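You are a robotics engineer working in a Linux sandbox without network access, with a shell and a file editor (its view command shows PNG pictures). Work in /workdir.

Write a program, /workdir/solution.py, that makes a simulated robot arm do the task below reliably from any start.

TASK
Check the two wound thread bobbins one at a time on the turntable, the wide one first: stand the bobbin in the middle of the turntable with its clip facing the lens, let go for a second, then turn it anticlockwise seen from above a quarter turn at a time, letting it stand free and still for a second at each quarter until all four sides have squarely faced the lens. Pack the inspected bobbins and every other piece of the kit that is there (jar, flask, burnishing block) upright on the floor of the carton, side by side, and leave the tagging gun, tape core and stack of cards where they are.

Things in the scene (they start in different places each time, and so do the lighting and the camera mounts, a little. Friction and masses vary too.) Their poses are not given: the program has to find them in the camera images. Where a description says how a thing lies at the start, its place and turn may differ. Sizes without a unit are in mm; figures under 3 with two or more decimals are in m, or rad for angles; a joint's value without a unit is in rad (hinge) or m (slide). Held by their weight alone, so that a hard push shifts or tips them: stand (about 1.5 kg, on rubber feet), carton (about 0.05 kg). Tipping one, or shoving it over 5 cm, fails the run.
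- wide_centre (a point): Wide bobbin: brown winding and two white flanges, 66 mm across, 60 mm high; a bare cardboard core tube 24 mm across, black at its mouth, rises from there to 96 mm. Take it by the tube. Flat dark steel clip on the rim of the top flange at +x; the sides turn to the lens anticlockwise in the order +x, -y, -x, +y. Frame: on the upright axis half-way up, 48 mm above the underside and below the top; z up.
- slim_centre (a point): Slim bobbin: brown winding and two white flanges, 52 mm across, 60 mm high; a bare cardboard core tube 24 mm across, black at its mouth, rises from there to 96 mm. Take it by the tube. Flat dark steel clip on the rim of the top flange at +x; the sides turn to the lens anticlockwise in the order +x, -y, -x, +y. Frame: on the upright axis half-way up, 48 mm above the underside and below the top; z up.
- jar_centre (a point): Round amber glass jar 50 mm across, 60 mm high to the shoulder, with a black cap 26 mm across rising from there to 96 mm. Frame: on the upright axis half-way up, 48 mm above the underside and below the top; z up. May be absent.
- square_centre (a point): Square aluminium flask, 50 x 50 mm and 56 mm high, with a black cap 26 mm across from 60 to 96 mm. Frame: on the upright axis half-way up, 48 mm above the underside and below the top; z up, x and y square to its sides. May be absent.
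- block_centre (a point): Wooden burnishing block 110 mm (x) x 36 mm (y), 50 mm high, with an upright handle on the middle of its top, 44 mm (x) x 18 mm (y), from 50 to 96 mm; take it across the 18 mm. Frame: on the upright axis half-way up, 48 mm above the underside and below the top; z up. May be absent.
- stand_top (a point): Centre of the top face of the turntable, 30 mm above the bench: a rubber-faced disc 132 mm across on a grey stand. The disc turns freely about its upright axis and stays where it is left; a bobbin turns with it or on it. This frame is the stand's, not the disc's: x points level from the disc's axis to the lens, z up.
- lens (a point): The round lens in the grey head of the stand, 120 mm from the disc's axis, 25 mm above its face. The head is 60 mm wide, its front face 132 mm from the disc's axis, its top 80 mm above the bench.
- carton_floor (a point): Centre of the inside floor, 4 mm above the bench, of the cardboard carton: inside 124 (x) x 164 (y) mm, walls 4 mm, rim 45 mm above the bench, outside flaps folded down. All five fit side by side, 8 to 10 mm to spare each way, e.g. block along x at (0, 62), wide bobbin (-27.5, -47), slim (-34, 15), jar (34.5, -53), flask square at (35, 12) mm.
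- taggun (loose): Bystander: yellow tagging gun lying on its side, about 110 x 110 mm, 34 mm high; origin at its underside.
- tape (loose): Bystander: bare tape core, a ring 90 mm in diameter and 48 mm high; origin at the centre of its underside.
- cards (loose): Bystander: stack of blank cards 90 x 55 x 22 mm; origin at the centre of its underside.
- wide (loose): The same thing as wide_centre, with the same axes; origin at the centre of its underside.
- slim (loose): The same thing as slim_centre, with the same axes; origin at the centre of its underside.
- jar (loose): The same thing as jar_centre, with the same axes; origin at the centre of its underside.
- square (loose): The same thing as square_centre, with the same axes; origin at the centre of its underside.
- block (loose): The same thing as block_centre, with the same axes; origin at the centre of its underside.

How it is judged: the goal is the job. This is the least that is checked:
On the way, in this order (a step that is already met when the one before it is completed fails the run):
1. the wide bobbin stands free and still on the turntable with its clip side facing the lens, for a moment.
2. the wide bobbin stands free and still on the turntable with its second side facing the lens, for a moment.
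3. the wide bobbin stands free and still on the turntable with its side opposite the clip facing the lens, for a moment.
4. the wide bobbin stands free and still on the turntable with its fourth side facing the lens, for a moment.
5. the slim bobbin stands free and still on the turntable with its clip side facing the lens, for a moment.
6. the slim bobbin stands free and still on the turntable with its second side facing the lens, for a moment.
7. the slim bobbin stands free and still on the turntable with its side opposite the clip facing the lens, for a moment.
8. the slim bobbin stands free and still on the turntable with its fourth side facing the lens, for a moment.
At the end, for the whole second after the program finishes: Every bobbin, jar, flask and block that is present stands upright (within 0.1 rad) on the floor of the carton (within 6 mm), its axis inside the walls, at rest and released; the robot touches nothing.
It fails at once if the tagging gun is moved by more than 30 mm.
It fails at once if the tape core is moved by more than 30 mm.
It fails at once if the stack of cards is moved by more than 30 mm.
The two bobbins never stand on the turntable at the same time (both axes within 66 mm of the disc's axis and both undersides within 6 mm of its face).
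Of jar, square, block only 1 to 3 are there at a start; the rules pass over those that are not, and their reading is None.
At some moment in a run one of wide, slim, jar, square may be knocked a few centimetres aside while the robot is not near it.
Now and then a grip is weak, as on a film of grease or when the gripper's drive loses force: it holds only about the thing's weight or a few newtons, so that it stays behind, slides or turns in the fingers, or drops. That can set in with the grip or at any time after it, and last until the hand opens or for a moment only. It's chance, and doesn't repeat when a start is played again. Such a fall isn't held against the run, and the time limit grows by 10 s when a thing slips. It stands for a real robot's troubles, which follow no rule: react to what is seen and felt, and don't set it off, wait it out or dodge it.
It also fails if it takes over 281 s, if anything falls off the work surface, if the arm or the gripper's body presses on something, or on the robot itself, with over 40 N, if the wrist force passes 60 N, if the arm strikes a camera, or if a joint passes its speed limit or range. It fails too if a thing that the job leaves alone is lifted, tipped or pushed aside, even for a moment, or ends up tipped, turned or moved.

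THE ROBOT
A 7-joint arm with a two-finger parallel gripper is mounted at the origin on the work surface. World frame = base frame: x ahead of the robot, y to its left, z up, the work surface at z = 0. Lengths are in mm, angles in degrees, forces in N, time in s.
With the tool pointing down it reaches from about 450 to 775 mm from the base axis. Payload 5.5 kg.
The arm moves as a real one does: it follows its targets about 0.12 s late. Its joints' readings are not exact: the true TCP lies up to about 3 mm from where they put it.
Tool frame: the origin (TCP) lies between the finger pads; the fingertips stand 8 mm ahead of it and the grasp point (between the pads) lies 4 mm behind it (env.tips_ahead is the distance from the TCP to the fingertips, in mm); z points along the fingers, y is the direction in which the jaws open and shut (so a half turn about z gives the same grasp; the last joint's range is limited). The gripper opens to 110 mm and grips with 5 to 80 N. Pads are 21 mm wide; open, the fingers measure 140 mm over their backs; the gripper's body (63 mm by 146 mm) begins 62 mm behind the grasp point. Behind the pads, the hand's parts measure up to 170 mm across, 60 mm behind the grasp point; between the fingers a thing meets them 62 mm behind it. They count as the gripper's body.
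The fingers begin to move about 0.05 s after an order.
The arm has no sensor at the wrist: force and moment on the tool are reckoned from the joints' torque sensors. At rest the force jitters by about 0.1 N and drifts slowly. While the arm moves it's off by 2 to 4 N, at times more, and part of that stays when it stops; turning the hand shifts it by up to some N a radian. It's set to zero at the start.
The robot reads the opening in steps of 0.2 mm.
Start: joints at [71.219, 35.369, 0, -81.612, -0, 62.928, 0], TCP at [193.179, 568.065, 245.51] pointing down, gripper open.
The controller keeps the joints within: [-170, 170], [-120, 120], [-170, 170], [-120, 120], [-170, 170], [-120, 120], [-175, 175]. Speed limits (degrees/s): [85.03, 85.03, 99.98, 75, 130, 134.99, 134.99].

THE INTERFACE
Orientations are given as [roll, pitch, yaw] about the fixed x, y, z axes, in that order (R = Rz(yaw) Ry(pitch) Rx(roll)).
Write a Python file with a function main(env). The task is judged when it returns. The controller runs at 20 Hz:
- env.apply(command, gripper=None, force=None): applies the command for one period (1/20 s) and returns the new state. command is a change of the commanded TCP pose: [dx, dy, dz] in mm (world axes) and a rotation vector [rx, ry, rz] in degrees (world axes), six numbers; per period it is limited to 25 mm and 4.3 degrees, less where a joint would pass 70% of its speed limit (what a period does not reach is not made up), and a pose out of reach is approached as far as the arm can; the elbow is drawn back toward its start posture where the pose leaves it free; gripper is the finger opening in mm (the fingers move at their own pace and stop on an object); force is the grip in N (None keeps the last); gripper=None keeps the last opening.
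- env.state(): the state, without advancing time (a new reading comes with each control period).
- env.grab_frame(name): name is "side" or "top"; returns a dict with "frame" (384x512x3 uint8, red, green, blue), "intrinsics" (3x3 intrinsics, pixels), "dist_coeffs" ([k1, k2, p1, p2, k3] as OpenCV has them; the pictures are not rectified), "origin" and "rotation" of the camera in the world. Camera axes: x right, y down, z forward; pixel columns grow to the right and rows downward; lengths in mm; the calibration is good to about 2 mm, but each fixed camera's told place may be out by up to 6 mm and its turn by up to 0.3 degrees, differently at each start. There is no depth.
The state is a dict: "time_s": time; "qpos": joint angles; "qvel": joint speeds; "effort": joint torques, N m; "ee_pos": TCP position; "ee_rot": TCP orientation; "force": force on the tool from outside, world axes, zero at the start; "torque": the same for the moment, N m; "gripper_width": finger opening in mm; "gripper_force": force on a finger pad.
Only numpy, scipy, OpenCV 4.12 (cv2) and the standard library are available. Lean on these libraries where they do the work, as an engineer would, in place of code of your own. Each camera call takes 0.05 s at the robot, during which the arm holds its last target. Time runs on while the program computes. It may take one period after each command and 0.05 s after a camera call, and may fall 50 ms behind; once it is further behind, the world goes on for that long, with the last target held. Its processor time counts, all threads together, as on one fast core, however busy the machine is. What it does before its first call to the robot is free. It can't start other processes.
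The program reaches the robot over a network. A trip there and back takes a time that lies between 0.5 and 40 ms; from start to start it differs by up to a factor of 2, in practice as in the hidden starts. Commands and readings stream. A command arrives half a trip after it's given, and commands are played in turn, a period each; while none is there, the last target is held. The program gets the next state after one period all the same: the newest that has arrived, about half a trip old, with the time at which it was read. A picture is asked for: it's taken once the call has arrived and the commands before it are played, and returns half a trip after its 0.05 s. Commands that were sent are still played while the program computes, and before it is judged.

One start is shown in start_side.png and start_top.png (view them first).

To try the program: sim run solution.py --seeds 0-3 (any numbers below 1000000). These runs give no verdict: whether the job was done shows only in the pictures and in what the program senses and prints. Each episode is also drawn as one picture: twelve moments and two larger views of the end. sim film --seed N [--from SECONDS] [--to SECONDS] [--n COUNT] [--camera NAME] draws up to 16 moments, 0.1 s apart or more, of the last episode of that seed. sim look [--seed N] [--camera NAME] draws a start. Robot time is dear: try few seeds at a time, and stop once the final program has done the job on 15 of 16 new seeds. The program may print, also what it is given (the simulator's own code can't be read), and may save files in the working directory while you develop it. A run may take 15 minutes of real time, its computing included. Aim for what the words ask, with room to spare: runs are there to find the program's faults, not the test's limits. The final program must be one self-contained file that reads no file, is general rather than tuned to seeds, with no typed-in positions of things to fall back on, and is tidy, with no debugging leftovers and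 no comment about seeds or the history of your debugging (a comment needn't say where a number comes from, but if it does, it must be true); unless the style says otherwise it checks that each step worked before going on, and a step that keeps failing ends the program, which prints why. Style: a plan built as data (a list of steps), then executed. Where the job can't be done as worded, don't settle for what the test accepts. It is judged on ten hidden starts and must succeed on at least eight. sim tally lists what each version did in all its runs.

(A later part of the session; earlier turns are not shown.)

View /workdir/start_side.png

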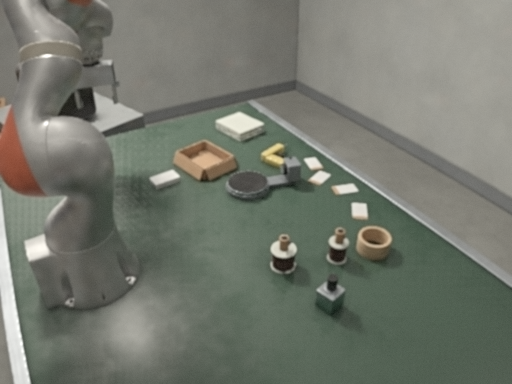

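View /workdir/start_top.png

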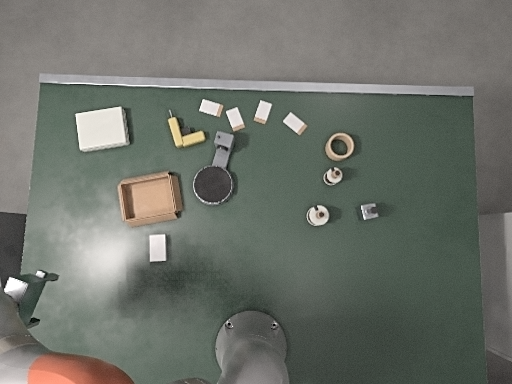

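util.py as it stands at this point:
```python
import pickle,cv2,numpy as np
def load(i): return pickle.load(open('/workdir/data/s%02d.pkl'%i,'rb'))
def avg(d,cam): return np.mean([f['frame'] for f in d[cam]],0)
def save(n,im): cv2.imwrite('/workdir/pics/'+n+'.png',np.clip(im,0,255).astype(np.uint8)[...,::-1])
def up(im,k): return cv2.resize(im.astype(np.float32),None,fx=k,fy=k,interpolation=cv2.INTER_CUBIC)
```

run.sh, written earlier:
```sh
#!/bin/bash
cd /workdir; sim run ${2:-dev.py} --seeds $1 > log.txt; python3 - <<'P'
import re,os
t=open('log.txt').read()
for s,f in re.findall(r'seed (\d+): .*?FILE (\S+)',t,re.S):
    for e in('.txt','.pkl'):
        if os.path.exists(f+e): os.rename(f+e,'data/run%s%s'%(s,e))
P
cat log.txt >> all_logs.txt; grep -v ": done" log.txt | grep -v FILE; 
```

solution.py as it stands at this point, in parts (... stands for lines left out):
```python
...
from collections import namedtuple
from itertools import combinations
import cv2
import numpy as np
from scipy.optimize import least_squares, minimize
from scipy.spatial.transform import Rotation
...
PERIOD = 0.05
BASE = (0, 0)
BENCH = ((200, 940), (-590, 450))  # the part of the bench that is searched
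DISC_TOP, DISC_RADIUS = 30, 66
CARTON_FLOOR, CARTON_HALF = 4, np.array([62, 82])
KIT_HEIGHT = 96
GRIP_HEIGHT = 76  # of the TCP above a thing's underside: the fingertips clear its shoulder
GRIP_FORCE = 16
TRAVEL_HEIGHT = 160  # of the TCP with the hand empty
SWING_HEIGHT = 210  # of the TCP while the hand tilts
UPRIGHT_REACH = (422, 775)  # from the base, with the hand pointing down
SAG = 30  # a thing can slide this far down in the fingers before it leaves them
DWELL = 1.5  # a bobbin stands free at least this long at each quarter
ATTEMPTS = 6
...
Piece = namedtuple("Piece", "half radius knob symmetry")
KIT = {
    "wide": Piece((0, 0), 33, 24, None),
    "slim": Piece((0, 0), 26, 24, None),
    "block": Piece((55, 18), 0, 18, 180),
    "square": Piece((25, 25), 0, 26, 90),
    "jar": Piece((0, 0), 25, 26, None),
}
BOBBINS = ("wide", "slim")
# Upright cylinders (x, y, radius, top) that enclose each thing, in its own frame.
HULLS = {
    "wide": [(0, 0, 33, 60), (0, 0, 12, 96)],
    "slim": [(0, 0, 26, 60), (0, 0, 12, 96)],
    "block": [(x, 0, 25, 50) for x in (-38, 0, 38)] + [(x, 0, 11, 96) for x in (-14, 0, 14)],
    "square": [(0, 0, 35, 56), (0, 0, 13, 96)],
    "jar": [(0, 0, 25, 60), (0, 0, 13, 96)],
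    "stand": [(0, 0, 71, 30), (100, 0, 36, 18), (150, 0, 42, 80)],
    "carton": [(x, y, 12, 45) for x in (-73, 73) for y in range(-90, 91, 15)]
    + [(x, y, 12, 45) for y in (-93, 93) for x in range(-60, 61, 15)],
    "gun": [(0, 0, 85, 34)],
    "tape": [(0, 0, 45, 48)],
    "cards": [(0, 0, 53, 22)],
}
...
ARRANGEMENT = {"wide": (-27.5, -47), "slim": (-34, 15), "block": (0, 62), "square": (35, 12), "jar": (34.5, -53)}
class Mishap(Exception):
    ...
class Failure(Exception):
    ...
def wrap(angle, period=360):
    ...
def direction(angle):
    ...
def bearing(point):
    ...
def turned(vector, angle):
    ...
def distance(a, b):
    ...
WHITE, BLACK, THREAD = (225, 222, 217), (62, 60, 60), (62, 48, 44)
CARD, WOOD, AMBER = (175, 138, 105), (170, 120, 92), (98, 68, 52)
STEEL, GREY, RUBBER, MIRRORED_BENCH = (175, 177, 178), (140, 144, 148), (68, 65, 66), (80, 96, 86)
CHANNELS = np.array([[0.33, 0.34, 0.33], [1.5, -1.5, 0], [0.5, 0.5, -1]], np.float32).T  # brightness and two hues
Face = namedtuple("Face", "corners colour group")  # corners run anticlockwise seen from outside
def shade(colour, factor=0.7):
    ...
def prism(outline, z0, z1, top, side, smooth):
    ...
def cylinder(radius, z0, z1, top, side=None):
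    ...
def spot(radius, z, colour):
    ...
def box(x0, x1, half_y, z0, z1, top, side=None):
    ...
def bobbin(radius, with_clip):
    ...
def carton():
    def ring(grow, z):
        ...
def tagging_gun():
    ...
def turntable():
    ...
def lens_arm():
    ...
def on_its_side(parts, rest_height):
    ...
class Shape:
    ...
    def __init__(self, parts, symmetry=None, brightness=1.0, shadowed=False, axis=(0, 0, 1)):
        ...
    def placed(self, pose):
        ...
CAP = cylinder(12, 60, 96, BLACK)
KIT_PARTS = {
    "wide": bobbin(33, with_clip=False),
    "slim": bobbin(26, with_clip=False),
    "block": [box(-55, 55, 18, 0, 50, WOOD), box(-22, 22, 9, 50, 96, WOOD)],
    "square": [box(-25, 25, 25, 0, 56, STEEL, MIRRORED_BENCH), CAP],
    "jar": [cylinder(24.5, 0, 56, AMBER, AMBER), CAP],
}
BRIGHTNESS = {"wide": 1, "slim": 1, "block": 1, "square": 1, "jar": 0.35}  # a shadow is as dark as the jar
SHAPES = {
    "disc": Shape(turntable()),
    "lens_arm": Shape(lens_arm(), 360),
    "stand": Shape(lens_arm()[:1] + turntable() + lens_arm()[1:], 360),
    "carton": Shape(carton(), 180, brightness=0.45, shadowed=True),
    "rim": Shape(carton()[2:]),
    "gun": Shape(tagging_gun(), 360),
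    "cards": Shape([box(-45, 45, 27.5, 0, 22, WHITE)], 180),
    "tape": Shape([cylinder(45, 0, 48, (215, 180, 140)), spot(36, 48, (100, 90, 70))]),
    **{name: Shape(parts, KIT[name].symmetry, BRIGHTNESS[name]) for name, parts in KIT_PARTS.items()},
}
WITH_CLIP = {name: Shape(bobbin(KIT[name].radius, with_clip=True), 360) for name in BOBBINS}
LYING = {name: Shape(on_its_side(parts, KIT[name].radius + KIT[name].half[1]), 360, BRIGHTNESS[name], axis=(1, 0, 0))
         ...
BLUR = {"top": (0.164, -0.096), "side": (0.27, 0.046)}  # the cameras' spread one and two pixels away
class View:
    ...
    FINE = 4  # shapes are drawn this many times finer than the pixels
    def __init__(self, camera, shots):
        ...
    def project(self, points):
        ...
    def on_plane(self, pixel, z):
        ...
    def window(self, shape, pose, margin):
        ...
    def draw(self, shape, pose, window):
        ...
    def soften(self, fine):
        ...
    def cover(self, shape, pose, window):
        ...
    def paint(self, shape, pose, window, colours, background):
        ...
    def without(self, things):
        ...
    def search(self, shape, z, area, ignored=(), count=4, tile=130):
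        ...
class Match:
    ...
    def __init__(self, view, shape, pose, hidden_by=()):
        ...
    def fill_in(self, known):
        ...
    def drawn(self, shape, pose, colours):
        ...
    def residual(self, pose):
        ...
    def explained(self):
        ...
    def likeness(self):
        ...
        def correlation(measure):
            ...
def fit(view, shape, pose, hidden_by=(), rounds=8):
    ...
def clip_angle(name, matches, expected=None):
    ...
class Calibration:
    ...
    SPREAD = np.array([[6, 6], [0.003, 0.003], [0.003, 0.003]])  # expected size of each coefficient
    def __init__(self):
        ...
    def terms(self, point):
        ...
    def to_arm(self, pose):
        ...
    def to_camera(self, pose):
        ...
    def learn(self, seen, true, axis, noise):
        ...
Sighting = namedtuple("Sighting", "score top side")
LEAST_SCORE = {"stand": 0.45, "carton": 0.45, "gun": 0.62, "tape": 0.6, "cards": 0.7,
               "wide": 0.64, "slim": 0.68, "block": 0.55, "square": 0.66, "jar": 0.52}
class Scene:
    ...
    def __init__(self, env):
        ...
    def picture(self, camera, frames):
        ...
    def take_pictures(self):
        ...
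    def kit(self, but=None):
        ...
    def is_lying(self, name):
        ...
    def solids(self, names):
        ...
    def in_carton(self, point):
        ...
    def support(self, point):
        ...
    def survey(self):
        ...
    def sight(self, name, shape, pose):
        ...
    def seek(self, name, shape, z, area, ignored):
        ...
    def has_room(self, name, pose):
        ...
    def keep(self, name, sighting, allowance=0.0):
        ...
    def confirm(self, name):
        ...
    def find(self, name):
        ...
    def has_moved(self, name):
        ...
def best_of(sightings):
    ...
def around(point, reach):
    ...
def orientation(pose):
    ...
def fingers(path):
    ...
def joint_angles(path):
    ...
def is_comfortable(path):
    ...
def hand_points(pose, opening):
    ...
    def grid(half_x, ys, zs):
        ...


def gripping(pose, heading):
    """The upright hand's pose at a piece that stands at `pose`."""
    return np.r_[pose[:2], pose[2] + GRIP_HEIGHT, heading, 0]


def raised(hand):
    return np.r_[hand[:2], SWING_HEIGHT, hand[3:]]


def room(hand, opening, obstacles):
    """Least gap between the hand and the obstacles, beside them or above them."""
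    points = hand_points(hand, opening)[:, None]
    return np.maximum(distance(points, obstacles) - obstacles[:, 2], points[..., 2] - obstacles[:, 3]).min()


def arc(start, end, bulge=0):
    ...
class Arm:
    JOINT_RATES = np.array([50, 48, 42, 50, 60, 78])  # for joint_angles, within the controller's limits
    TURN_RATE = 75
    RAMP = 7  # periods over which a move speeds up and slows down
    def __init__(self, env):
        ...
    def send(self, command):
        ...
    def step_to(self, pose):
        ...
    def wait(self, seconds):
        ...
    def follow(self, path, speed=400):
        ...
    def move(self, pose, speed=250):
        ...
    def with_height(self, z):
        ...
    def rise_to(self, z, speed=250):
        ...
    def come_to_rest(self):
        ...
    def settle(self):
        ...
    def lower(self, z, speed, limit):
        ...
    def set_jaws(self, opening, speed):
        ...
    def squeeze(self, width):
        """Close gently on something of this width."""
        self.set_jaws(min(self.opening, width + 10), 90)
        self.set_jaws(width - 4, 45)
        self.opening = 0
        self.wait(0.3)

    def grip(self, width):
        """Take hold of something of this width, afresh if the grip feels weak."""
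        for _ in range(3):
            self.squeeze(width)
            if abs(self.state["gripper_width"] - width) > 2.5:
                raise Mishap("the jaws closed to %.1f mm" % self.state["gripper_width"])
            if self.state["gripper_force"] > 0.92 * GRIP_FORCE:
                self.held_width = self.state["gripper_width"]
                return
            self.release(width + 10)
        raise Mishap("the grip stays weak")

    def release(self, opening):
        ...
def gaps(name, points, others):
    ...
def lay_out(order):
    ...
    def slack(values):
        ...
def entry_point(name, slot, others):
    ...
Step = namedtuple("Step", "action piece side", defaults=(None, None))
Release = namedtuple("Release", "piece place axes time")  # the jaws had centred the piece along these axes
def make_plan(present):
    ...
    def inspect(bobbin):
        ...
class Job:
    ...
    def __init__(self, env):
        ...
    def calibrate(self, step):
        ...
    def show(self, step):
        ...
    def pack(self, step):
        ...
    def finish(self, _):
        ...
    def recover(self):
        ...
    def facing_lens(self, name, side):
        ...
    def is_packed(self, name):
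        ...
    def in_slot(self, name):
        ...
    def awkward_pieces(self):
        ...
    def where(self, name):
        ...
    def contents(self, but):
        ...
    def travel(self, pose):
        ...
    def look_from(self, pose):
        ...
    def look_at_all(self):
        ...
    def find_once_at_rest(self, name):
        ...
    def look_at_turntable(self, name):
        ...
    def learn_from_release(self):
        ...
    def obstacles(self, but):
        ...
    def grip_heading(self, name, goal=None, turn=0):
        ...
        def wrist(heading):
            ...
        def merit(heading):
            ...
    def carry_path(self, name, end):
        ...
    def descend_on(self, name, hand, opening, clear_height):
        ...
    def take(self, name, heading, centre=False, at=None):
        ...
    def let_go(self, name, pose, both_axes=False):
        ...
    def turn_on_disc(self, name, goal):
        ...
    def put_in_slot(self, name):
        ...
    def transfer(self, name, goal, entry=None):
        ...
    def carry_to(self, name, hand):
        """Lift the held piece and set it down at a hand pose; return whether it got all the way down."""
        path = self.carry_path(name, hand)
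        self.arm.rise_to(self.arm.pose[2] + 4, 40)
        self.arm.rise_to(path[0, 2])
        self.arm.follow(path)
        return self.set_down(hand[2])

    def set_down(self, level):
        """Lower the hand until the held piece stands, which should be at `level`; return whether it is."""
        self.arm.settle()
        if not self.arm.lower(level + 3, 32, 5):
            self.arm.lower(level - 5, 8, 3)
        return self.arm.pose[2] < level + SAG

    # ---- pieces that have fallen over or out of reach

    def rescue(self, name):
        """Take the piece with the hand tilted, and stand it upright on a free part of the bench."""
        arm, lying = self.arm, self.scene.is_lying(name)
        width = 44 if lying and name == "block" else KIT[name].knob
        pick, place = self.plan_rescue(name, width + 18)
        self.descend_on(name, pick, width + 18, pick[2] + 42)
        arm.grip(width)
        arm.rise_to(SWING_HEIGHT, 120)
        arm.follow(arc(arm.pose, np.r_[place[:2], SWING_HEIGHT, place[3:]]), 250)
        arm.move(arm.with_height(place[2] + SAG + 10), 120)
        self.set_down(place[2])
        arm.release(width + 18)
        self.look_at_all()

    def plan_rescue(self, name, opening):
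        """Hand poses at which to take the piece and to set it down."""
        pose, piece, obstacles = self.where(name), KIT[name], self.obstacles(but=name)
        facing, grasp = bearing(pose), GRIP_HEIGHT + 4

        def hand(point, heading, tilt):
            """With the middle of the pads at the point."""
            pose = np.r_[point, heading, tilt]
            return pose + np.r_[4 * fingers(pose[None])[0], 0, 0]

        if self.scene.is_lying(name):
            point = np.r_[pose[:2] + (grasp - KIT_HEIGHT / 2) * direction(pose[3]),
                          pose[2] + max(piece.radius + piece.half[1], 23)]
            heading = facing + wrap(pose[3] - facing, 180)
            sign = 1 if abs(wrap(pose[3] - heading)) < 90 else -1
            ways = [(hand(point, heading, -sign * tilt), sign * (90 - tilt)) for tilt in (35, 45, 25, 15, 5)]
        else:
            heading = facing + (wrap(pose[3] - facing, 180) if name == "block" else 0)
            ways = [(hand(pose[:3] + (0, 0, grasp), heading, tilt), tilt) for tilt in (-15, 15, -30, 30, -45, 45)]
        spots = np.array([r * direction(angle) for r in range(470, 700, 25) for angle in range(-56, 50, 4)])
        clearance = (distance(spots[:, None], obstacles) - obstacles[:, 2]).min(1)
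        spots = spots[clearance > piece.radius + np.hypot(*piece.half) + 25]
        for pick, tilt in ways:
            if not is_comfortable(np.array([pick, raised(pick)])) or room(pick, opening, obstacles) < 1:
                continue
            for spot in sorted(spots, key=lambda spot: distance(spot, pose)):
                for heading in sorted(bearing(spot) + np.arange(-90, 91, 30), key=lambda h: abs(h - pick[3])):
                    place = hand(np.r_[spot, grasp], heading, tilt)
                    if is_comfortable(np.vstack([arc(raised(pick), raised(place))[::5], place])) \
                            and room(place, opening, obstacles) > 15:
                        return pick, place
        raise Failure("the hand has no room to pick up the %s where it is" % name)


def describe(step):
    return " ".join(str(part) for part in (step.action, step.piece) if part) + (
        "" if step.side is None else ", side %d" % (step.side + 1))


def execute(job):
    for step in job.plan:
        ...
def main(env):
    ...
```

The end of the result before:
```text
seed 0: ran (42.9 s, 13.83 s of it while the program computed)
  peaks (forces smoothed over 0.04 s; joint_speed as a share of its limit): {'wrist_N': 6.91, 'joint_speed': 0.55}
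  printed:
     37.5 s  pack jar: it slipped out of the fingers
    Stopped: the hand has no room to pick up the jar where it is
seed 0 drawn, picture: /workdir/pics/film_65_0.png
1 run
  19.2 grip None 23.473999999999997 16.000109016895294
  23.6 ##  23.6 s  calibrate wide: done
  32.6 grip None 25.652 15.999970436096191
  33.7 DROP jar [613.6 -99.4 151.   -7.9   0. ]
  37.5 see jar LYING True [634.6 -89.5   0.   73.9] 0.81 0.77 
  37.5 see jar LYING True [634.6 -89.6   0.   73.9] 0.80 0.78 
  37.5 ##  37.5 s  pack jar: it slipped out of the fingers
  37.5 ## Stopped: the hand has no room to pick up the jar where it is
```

```bash
cd /workdir; cat > last.py <<'E'
from util import *; import sys
rows=[]
for a in sys.argv[1:]:
    run,*t=a.split(':'); L,sh,h=pickle.load(open('data/run%s.pkl'%run,'rb'))
    r=[]
    for c,(x0,y0) in (('top',(100,90)),('side',(130,110))):
        f=[s for s in sh if s[1]==c and (not t or s[0]<=float(t[0])+.06)][-1][2]['frame']; r.append(up(f[y0:y0+190,x0:x0+300],3))
    rows.append(np.hstack(r))
save('z',np.vstack(rows))
E
python3 last.py 0
```

View /workdir/pics/z.png

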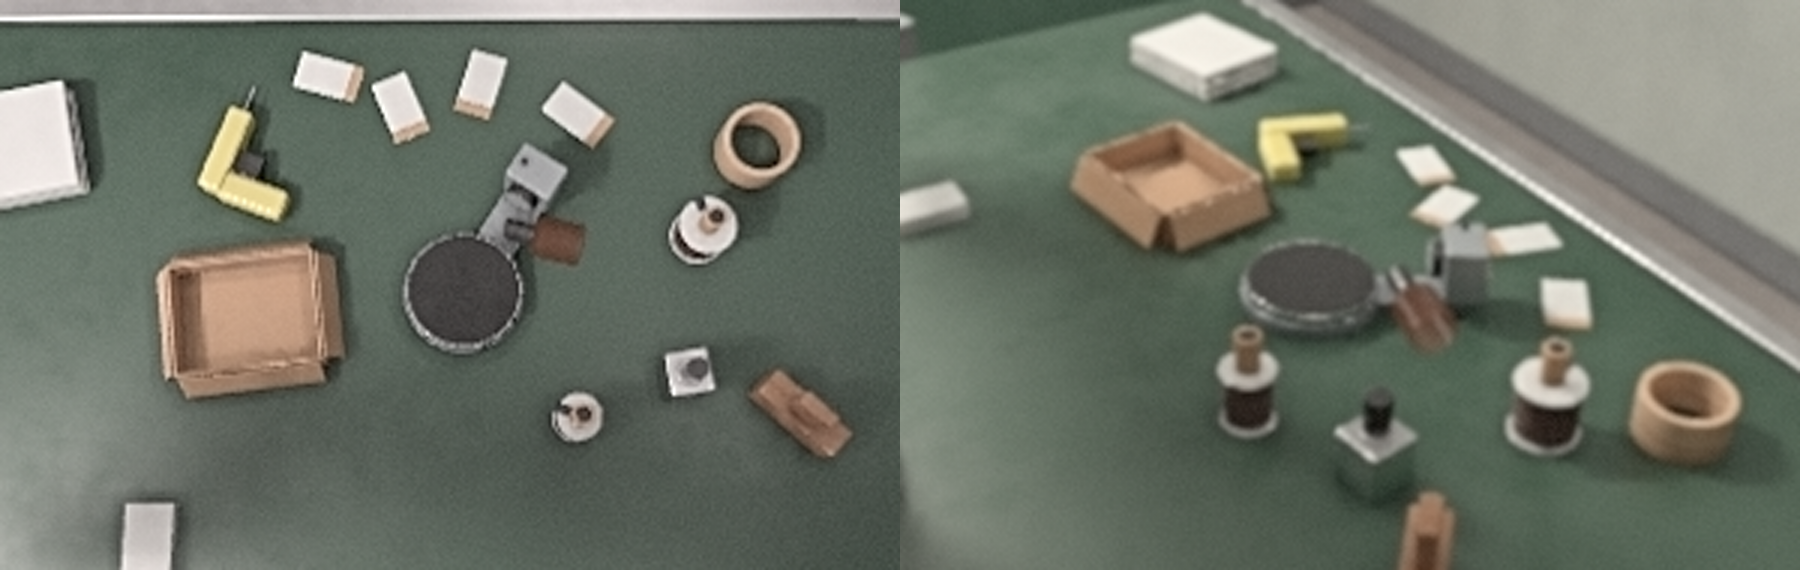

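```bash
cd /workdir; python3 - <<'E'
s=open('solution.py').read()
def rep(a,b):
    global s
    assert s.count(a)>=1,a
    s=s.replace(a,b)
def between(a,b,new):
    global s
    i=s.index(a); j=s.index(b,i); s=s[:i]+new+s[j:]
between("    def rescue(self","def describe(",'''    def rescue(self, name):
        """Take the piece with the hand tilted, and stand it upright on a free part of the bench."""
        arm = self.arm
        hold, pick, place = self.plan_rescue(name)
        self.descend_on(name, pick, hold.opening, pick[2] + 55)
        arm.grip(hold.width, tolerance=10)
        arm.rise_to(SWING_HEIGHT, 120)
        arm.follow(arc(arm.pose, raised(place)), 250)
        arm.move(arm.with_height(place[2] + SAG + 10), 120)
        self.set_down(place[2], margin=12)
        arm.release(hold.opening)
        self.look_at_all()

    def rescue_holds(self, name):
        """Ways to take the piece: the Hold, the hand's pose, and the tilt at which the piece is then upright."""
        pose, piece = self.where(name), KIT[name]
        facing = bearing(pose)
        if not self.scene.is_lying(name):
            hold = Hold(GRIP_HEIGHT + 4, piece.knob, piece.knob + 18)
            heading = facing + (wrap(pose[3] - facing, 180) if name == "block" else 0)
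            return [(hold, pads_at(pose[:3] + (0, 0, hold.height), heading, tilt), tilt)
                    for tilt in (-15, 15, -30, 30, -45, 45)]
        heading = facing + wrap(pose[3] - facing, 180)
        sign = 1 if abs(wrap(pose[3] - heading)) < 90 else -1
        z = pose[2] + max(piece.radius + piece.half[1], 20) + 3
        ways = []
        for hold in LYING_HOLDS[name]:
            point = np.r_[pose[:2] + (hold.height - KIT_HEIGHT / 2) * direction(pose[3]), z]
            ways += [(hold, pads_at(point, heading, -sign * tilt), sign * (90 - tilt)) for tilt in (35, 25, 15, 5)]
        return ways

    def plan_rescue(self, name):
        """The first way to take the piece that has room, and the nearest free place to set it down."""
        piece, obstacles = KIT[name], self.obstacles(but=name)
        spots = np.array([r * direction(angle) for r in range(470, 700, 35) for angle in range(-56, 50, 5)])
        clearance = (distance(spots[:, None], obstacles) - obstacles[:, 2]).min(1)
        spots = spots[clearance > piece.radius + np.hypot(*piece.half) + 25]
        for hold, pick, tilt in self.rescue_holds(name):
            if not is_comfortable(np.array([pick, raised(pick)])) or room(pick, hold.opening, obstacles) < 0:
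                continue
            for spot in sorted(spots, key=lambda spot: distance(spot, pick))[:40]:
                for heading in sorted(bearing(spot) + np.arange(-90, 91, 45), key=lambda h: abs(h - pick[3])):
                    place = pads_at(np.r_[spot, hold.height], heading, tilt)
                    if is_comfortable(np.vstack([arc(raised(pick), raised(place))[::5], place])) \\
                            and room(place, hold.opening + 20, obstacles) > 9:
                        return hold, pick, place
        raise Failure("the hand has no room to pick up the %s where it is" % name)


''')
rep('''def raised(hand):''','''def pads_at(point, heading, tilt):
    """The hand's pose with the middle of its pads at the point."""
    pose = np.r_[point, heading, tilt]
    return pose + np.r_[4 * fingers(pose[None])[0], 0, 0]


def raised(hand):''')
rep('''    """Least gap between the hand and the obstacles, beside them or above them."""
    points = hand_points(hand, opening)[:, None]
    return np.maximum(distance(points, obstacles) - obstacles[:, 2], points[..., 2] - obstacles[:, 3]).min()
''','''    """Least gap between the hand and the bench or the obstacles, beside them or above them."""
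    points = hand_points(hand, opening)[:, None]
    clear = np.maximum(distance(points, obstacles) - obstacles[:, 2], points[..., 2] - obstacles[:, 3])
    return min(clear.min(), points[..., 2].min())
''')
rep("def grip(self, width):","def grip(self, width, tolerance=2.5):")
rep('''            self.squeeze(width)
            if abs(self.state["gripper_width"] - width) > 2.5:''','''            self.squeeze(width)
            if abs(self.state["gripper_width"] - width) > tolerance:''')
rep("            self.release(width + 10)\n","            self.release(self.state[\"gripper_width\"] + 10)\n")
rep('''    def set_down(self, level):''','''    def set_down(self, level, margin=4):''')
rep("self.arm.lower(level + 3, 32, 5)","self.arm.lower(level + 0.75 * margin, 32, 5)")
rep("self.arm.lower(level - 5, 8, 3)","self.arm.lower(level - margin, 8, 3)")
rep('''# Upright cylinders (x''','''# Where a piece that lies on its side can be gripped: height along it, width there, opening to get over it.
Hold = namedtuple("Hold", "height width opening")
LYING_HOLDS = {
    "wide": [Hold(27, 57, 76), Hold(80, 24, 42)],
    "slim": [Hold(27, 43, 62), Hold(80, 24, 42)],
    "block": [Hold(76, 44, 62)],
    "square": [Hold(36, 50, 66), Hold(27, 50, 66), Hold(80, 26, 42)],
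    "jar": [Hold(36, 50, 66), Hold(27, 50, 66), Hold(80, 26, 42)],
}
# Upright cylinders (x''')
rep('"stand": [(0, 0, 71, 30), (100, 0, 36, 18), (150, 0, 42, 80)]','"stand": [(0, 0, 70, 30), (80, 0, 25, 18), (105, 0, 25, 18), (130, 0, 20, 75), (154, 0, 37, 80)]')
open('solution.py','w').write(s)
E
./run.sh 0-1; grep -E "DROP|LYING|False \[.*\] [-0-9]|rescue|##|grip|none" data/run[01].txt; python3 last.py 0 1
```

View /workdir/pics/z.png

```text
seed 0: ran (164.08 s, 31.28 s of it while the program computed)
  peaks (forces smoothed over 0.04 s; joint_speed as a share of its limit): {'wrist_N': 27.26, 'joint_speed': 0.7}
  printed:
     37.2 s  pack jar: it slipped out of the fingers
     66.9 s  pack wide: it slipped out of the fingers
     96.1 s  pack block: it slipped out of the fingers
    120.4 s  pack block: the block had fallen over or was out of reach
    Stopped: the slim is not to be seen, standing or lying flat
seed 1: ran (50.88 s, 20.67 s of it while the program computed)
  peaks (forces smoothed over 0.04 s; joint_speed as a share of its limit): {'wrist_N': 4.65, 'joint_speed': 0.57}
  printed:
    Stopped: the jar is not to be seen, standing or lying flat
seed 0 drawn, picture: /workdir/pics/film_67_0.png
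seed 1 drawn, picture: /workdir/pics/film_67_1.png
2 run
data/run0.txt:  18.9 grip None 23.473999999999997 16.000010669231415
data/run0.txt:  23.3 ##  23.3 s  calibrate wide: done
data/run0.txt:  32.3 grip None 25.652 15.999928414821625
data/run0.txt:  33.8 DROP jar [553.3  36.1 151.    4.8   0. ]
data/run0.txt:  37.2 ##  37.2 s  pack jar: it slipped out of the fingers
data/run0.txt:  45.9 grip None 25.652 15.855844616889954
data/run0.txt:  55.5 ##  55.5 s  pack jar: done
data/run0.txt:  62.3 grip None 23.473999999999997 15.99974513053894
data/run0.txt:  63.7 DROP wide [480.9 -91.3 170.  -11.9   0. ]
data/run0.txt:  66.9 ##  66.9 s  pack wide: it slipped out of the fingers
data/run0.txt:  73.0 grip None 23.473999999999997 16.000025868415833
data/run0.txt:  84.0 ##  84.0 s  pack wide: done
data/run0.txt:  90.5 grip None 17.908 15.95901757478714
data/run0.txt:  92.7 DROP block [700.2 -32.3 206.  -56.7   0. ]
data/run0.txt:  96.1 see block LYING True [654.1 113.7   0.   71.8] 0.74 0.60 
data/run0.txt:  96.1 see block LYING True [654.  113.7   0.   71.9] 0.74 0.61 
data/run0.txt:  96.1 ##  96.1 s  pack block: it slipped out of the fingers
data/run0.txt:  96.1 rescue Hold(height=76, width=44, opening=62) [660.1 138.8  19.   71.9  -5. ] [ 621.1 -174.    75.7   74.    85. ]
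data/run0.txt: 108.2 grip None 44.044 15.99636197090149
data/run0.txt: 120.4 ## 120.4 s  pack block: the block had fallen over or was out of reach
data/run0.txt: 128.7 grip None 17.908 15.990933179855347
data/run0.txt: 141.2 ## 141.2 s  pack block: done
data/run0.txt: 146.8 grip None 23.473999999999997 15.99973976612091
data/run0.txt: 148.2 DROP slim [471.2   8.5 206.    8.6   0. ]
data/run0.txt: 151.2 see slim LYING False [543.6   6.2  30.   -5.7] 0.53 0.50 
data/run0.txt: 151.2 see slim LYING False [547.4 277.2   4.  273.1] 0.48 0.61 [ 8.  17.2]
data/run0.txt: 151.2 see slim LYING False [548.1 277.3   4.  273.9] 0.48 0.62 [ 8.7 17.2]
data/run0.txt: 151.2 ## Stopped: the slim is not to be seen, standing or lying flat
data/run1.txt:   0.0 see square  False [ 774.  -114.7    0.    51.9] 0.52 0.03 
data/run1.txt:  19.9 grip None 23.473999999999997 15.999847948551178
data/run1.txt:  24.2 see wide  False [ 613.7 -295.7    0.    55. ] 0.28 0.94 
data/run1.txt:  24.2 ##  24.2 s  calibrate wide: done
data/run1.txt:  33.6 grip None 25.652 15.99983811378479
data/run1.txt:  35.0 DROP jar [534.   41.  151.   -3.2   0. ]
data/run1.txt:  38.5 see jar LYING False [601.9 -50.6  30.   -8. ] 0.35 0.52 
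data/run1.txt:  38.5 see jar LYING True [ 760.3 -341.6    0.   268.7] 0.43 0.56 
data/run1.txt:  38.5 see jar LYING False [602.5 -50.6  30.   -7.6] 0.35 0.51 
data/run1.txt:  38.5 ## Stopped: the jar is not to be seen, standing or lying flat
```

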